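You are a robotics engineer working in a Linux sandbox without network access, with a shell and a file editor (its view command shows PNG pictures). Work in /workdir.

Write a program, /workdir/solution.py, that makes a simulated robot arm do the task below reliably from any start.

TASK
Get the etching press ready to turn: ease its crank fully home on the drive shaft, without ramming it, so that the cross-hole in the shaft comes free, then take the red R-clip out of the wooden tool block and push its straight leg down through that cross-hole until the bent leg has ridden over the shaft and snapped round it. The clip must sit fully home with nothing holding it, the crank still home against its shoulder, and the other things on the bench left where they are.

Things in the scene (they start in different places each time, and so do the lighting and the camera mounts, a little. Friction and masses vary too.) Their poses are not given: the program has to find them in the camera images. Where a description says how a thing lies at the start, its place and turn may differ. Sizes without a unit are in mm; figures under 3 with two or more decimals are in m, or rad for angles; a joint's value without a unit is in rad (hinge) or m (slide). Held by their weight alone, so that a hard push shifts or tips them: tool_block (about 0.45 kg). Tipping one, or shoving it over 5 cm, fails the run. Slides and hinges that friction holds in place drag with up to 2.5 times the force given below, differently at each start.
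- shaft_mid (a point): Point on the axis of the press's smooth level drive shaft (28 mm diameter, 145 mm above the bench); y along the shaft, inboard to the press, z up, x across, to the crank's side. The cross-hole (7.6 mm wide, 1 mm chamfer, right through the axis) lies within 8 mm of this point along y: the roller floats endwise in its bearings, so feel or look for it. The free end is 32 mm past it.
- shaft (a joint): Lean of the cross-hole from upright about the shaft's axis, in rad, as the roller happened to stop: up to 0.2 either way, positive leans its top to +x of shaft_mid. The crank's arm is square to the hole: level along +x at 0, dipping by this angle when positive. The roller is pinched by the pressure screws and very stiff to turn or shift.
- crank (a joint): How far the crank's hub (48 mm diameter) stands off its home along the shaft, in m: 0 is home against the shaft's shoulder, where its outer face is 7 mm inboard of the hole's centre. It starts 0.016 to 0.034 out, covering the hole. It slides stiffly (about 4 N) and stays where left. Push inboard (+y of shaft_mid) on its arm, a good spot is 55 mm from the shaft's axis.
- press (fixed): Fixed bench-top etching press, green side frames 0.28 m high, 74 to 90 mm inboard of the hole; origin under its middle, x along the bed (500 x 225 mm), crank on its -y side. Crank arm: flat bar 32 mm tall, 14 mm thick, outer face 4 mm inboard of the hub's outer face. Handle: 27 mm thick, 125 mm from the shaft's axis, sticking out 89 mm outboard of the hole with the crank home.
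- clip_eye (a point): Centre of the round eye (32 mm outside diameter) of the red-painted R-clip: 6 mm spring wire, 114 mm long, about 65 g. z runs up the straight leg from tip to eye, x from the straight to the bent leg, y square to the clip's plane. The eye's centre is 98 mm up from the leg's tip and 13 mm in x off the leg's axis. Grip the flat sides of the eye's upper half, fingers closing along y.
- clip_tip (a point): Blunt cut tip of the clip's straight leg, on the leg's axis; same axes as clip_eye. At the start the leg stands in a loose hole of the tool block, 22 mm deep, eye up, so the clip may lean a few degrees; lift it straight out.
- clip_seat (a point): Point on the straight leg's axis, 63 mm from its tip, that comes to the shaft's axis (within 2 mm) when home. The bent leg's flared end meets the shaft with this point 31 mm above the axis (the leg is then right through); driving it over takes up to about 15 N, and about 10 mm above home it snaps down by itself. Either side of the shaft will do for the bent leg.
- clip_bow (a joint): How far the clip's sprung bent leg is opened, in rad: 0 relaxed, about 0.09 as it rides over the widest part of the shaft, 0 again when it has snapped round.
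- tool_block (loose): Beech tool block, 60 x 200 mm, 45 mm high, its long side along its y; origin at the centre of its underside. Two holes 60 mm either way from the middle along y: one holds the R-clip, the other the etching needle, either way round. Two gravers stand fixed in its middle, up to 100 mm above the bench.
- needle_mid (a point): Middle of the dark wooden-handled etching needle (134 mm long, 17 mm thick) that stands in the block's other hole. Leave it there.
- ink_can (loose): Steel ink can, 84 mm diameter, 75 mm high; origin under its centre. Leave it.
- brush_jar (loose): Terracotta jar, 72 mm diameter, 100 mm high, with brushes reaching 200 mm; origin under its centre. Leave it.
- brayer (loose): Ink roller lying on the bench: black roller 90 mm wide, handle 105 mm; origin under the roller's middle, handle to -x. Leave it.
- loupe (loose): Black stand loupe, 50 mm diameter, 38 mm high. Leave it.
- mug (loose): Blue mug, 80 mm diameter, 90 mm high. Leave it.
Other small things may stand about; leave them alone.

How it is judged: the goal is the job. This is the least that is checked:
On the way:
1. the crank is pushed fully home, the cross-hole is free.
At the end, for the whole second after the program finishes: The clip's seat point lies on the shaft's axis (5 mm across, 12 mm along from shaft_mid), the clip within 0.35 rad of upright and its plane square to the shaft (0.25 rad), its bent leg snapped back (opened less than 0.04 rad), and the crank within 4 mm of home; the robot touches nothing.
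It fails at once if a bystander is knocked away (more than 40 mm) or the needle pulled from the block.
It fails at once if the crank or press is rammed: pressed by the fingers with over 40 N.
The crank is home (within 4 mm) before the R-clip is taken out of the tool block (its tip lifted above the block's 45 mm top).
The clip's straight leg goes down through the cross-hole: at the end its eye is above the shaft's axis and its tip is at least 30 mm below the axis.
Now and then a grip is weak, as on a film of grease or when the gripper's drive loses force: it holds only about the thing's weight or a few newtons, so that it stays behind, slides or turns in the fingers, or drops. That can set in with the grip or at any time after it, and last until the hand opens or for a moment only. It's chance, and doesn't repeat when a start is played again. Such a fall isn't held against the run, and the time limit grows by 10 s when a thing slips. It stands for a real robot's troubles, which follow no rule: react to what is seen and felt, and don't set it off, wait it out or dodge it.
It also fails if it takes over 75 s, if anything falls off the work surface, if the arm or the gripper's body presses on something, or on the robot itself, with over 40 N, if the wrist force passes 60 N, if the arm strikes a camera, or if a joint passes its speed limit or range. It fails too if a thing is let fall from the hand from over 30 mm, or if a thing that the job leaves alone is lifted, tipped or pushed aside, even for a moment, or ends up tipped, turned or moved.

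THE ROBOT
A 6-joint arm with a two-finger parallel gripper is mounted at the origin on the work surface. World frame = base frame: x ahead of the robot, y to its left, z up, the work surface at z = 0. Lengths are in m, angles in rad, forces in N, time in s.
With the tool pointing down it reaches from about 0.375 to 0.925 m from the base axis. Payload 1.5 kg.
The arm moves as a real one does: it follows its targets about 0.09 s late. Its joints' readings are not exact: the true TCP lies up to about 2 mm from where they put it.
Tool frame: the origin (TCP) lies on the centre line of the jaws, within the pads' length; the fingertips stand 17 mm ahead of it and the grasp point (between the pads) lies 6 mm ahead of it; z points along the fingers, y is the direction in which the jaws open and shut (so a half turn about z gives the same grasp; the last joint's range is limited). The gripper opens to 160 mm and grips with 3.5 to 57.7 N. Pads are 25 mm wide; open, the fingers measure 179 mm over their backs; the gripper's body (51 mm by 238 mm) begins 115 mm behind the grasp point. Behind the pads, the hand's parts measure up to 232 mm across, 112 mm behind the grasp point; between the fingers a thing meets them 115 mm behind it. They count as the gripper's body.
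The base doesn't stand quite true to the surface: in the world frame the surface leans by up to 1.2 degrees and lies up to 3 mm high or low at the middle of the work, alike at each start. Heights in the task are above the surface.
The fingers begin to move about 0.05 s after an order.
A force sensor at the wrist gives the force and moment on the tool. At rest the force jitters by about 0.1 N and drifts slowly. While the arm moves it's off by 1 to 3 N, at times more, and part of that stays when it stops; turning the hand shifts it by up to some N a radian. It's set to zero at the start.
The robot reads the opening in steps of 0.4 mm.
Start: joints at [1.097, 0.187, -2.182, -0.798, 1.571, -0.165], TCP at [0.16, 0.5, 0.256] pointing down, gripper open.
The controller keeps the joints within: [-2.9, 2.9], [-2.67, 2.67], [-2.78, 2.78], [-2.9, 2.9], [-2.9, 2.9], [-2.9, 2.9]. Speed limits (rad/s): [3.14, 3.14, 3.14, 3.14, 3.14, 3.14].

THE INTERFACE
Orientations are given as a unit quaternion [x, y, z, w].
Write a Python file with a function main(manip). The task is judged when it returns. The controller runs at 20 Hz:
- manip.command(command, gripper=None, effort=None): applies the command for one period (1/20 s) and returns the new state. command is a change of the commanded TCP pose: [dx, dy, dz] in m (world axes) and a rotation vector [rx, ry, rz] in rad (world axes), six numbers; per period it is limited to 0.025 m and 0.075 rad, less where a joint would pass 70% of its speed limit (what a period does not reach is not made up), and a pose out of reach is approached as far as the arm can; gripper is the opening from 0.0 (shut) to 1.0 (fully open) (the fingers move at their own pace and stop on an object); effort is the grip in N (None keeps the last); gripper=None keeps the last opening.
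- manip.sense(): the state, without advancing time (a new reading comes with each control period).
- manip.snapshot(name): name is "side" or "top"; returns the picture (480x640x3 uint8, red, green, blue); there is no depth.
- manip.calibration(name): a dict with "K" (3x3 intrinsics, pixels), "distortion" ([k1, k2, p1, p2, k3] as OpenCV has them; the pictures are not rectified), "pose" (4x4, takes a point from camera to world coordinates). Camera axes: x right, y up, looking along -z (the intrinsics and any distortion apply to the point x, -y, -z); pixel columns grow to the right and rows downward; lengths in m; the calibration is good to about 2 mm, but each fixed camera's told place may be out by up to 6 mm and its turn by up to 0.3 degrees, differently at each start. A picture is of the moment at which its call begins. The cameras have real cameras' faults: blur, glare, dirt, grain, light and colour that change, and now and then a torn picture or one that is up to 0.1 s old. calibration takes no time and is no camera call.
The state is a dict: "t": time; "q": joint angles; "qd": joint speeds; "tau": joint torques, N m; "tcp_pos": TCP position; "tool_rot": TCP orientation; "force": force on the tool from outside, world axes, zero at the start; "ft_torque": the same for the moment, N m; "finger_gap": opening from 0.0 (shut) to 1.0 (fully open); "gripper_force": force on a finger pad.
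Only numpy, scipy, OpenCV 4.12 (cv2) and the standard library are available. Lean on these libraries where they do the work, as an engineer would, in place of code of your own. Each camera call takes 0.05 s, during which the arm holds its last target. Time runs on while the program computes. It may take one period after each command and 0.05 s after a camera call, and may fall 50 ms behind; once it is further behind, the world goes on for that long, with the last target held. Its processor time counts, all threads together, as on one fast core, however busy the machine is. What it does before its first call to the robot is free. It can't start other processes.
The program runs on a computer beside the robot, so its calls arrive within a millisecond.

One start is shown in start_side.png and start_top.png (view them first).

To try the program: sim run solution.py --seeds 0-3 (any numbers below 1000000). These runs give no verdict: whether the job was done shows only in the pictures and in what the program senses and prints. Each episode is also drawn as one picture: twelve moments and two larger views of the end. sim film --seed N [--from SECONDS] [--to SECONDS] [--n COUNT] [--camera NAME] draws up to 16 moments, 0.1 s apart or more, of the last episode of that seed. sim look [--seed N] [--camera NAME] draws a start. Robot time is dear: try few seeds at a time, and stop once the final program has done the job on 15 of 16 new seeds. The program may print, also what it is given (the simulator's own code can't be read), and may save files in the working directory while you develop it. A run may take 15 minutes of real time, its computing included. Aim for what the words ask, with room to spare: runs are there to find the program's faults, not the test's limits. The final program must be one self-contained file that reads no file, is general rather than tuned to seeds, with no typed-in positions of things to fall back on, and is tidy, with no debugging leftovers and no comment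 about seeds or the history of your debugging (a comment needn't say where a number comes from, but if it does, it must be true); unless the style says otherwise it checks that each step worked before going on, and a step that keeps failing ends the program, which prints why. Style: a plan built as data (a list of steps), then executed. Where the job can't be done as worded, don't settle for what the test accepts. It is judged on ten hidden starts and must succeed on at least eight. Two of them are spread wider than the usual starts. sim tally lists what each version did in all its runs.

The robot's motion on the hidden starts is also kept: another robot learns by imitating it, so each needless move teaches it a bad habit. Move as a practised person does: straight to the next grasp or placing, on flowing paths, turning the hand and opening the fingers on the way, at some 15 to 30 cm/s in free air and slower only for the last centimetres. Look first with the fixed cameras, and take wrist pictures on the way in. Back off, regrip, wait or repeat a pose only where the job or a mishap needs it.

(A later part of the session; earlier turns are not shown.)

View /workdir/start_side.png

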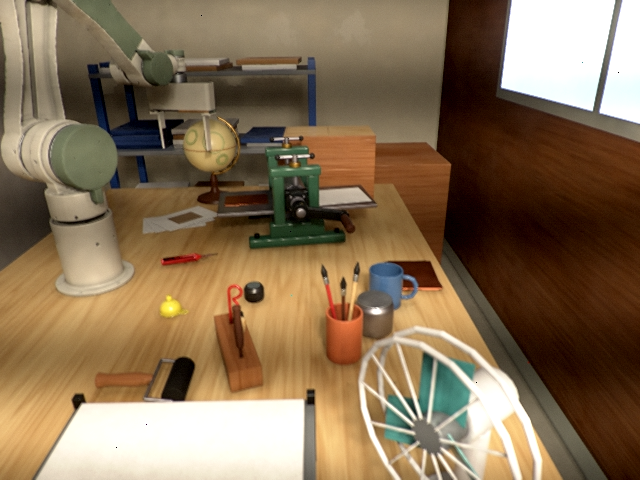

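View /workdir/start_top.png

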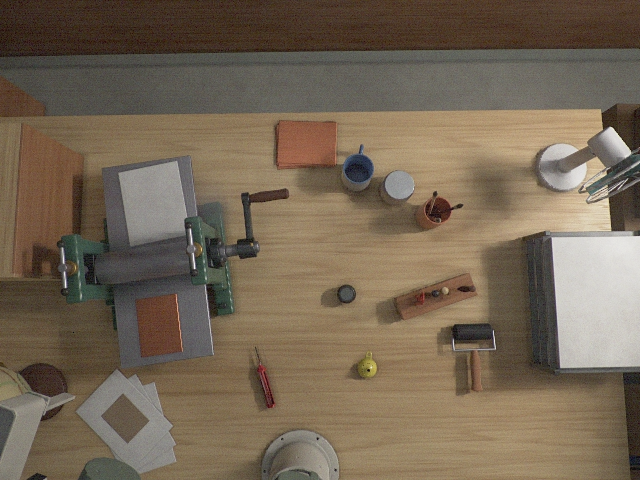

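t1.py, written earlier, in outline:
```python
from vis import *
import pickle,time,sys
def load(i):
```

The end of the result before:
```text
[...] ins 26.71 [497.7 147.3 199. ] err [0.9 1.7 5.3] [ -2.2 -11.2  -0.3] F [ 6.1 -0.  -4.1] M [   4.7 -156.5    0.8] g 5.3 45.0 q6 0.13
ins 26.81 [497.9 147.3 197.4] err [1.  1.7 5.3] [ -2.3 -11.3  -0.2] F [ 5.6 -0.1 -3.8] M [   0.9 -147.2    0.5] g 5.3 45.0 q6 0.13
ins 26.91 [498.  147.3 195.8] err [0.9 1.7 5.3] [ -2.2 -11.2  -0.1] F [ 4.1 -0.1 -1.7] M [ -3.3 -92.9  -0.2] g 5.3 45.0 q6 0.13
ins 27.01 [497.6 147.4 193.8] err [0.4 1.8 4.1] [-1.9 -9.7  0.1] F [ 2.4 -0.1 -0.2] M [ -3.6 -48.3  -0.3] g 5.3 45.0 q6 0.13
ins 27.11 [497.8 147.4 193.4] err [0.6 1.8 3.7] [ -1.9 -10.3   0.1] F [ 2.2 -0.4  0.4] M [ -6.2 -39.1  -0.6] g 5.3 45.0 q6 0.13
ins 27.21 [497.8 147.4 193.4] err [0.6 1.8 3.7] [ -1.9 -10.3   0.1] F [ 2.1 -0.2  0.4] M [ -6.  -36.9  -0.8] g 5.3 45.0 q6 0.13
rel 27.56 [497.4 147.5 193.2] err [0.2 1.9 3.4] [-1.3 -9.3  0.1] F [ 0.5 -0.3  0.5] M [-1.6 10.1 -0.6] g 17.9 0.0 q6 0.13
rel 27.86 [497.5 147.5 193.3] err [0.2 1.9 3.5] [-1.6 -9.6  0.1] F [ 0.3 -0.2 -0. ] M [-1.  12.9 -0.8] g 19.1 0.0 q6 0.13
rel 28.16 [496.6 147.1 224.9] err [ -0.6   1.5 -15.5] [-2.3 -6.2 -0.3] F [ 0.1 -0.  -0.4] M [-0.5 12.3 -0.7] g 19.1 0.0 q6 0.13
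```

View /workdir/pics/film_13_5.png

```bash
cd /workdir; cp exp.pkl exp5.pkl; cat > v6.py <<'E'
from t1 import *
o=pickle.load(open('exp.pkl','rb'))
cams={c:Camera(o['cal'][c]) for c in ('top','side')}
sc=Scene(cams,{});sc.adopt(o['state1']);S=sc.links()['shaft'];R=[]
for k,c,P in (('pre','side',o['liftT'][:3,3]-[0,0,.16]),('grip','side',o['liftT'][:3,3]-[0,0,.16]),('lift','side',o['liftT'][:3,3]-[0,0,.02]),('home_top','top',S[:3,3]),('hover','side',S[:3,3]+[0,0,.09]),('in','side',S[:3,3]+[0,0,.04]),('end','side',S[:3,3])):
    sc.images={c:cams[c].rectify(o[k])}
    R.append(draw(sc,c,P,40,55,6,apply(o['hoverT']@np.linalg.inv(o['GR']),WIRE[::3]) if k=='hover' else None))
sc.images={'side':np.dstack([red_lines(cams['side'].rectify(o['hover']))*300]*3)};R.append(draw(sc,'side',S[:3,3]+[0,0,.09],40,55,6))
cv2.imwrite('pics/a.png',np.vstack([np.hstack(R[:4]),np.hstack(R[4:])]))
E
python3 v6.py
```

View /workdir/pics/a.png

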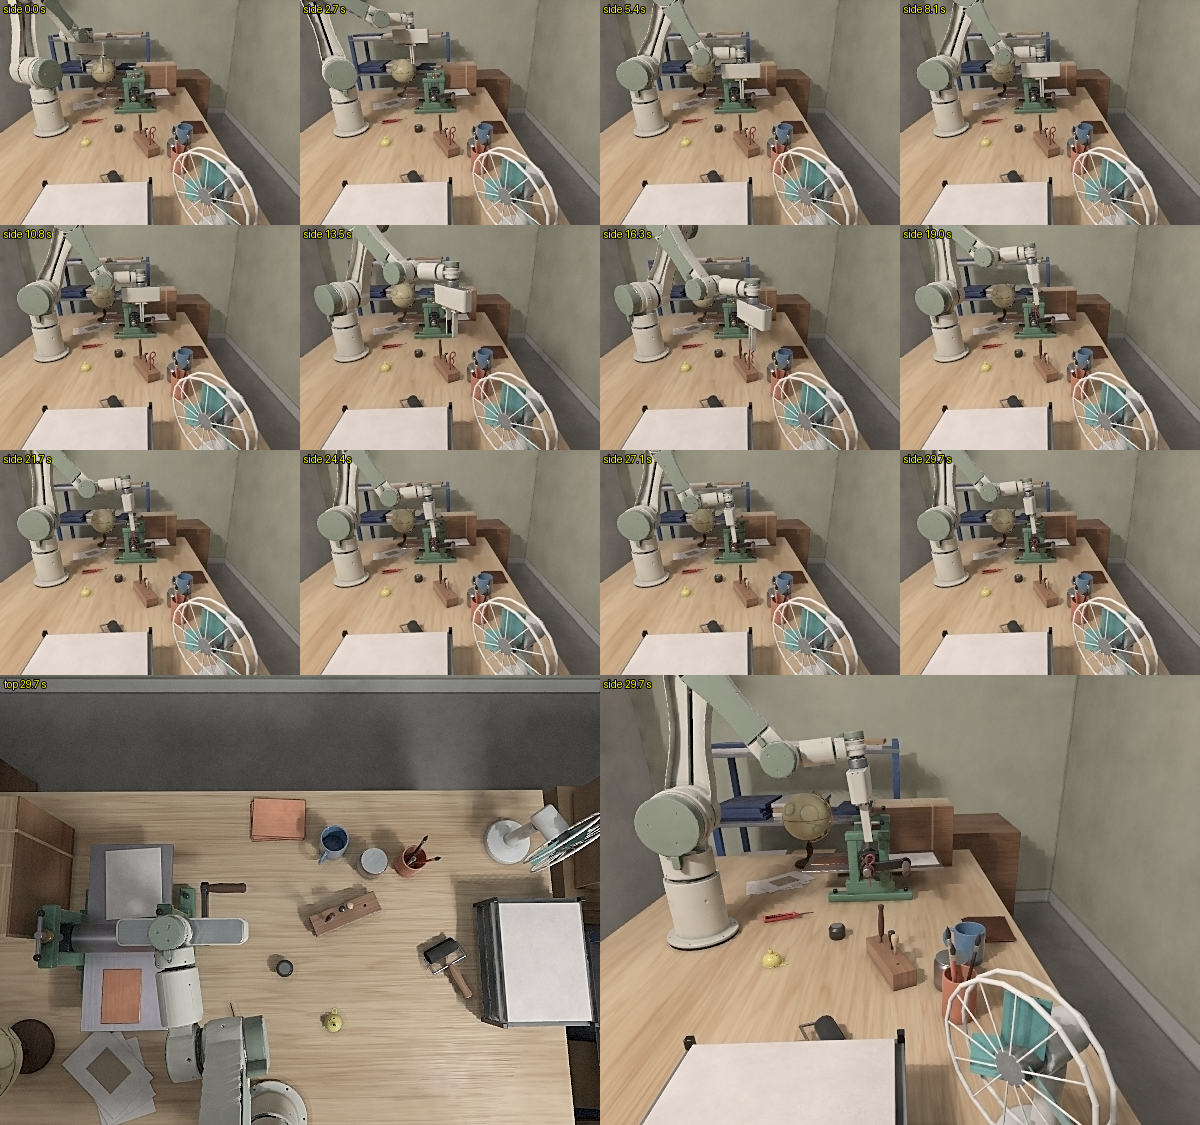

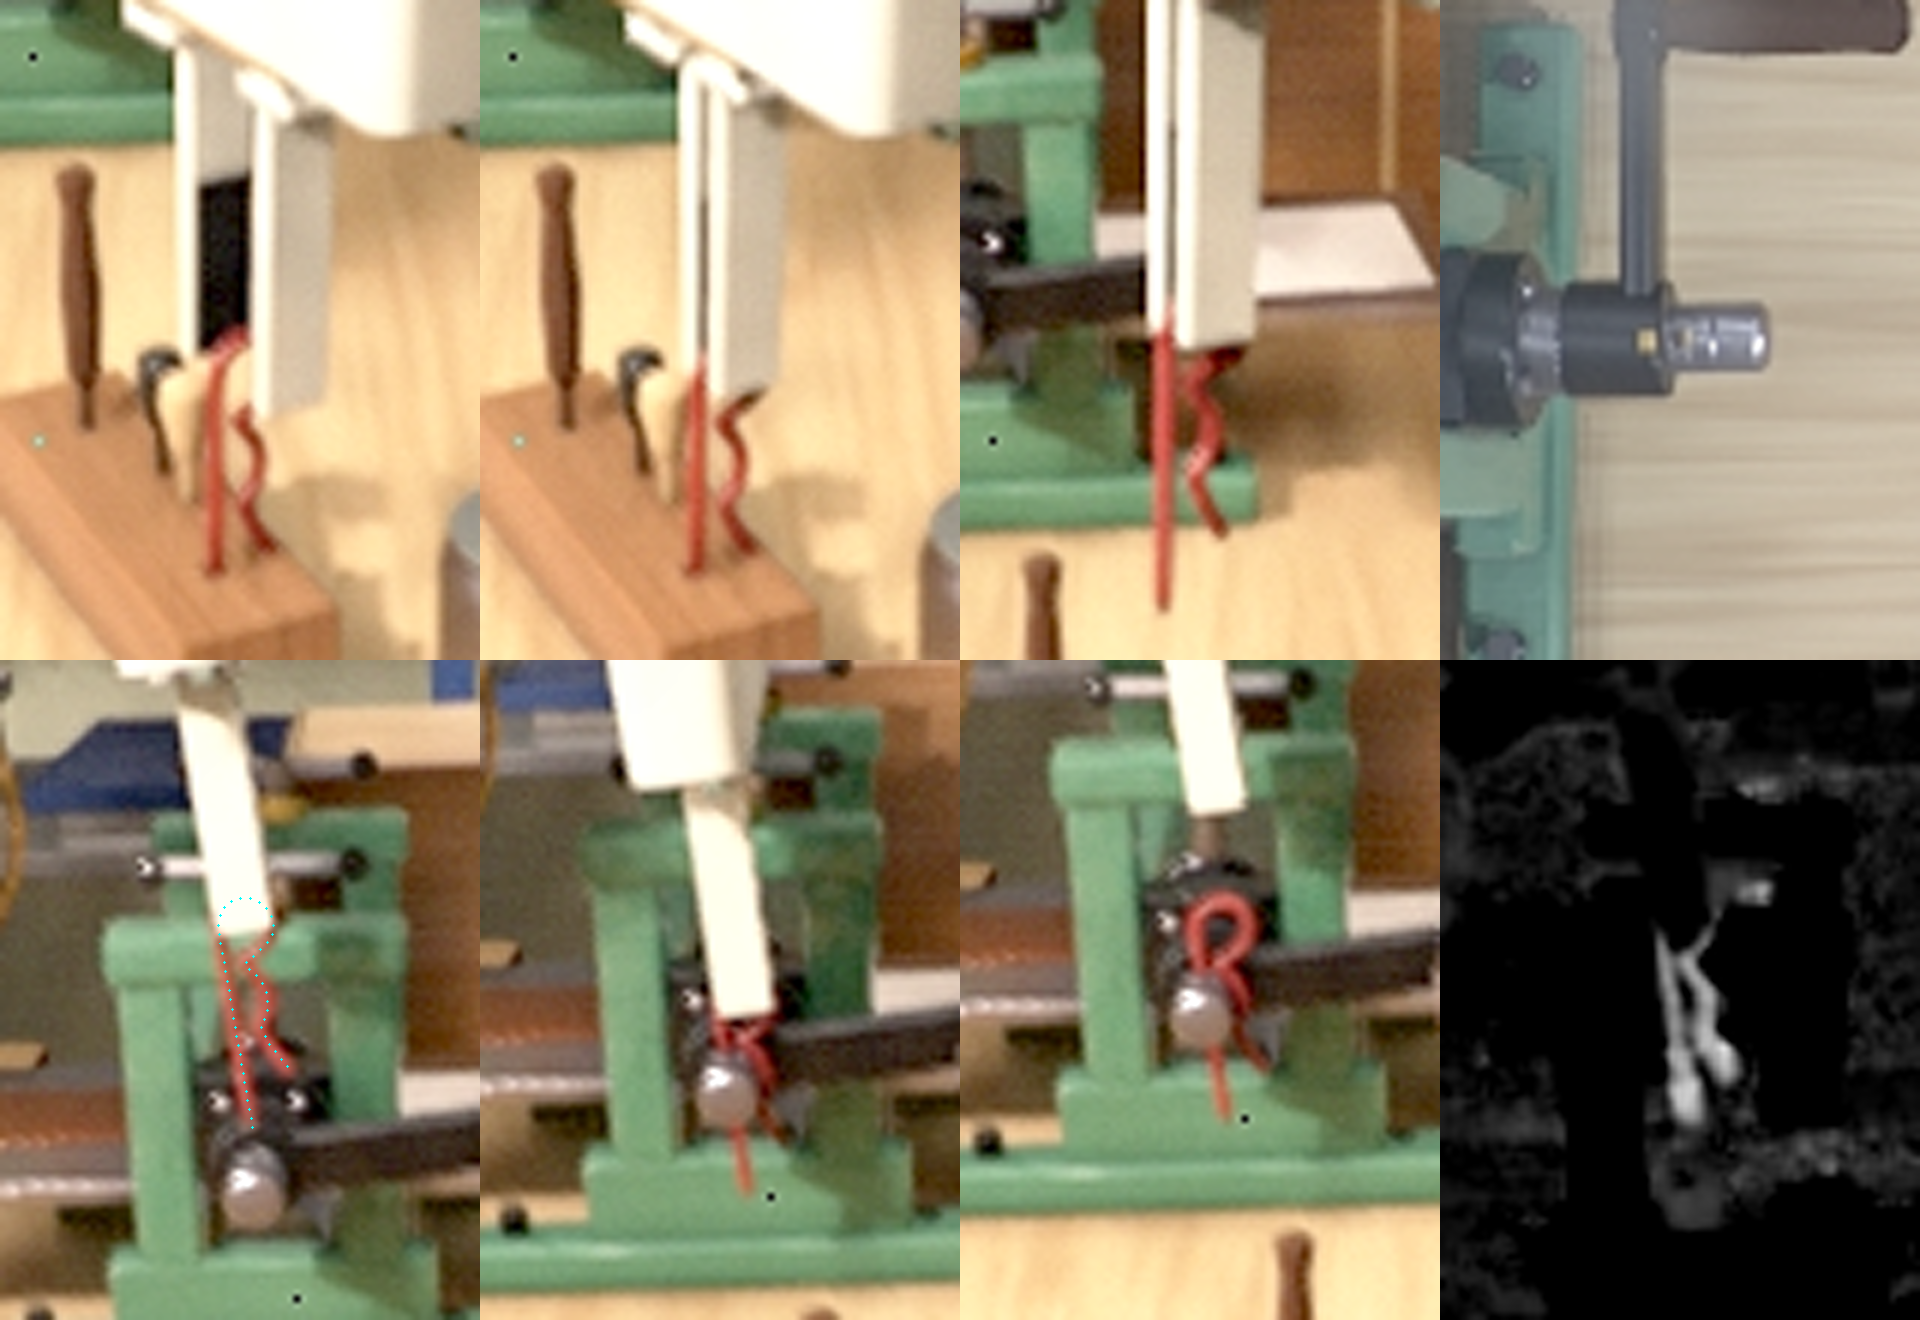

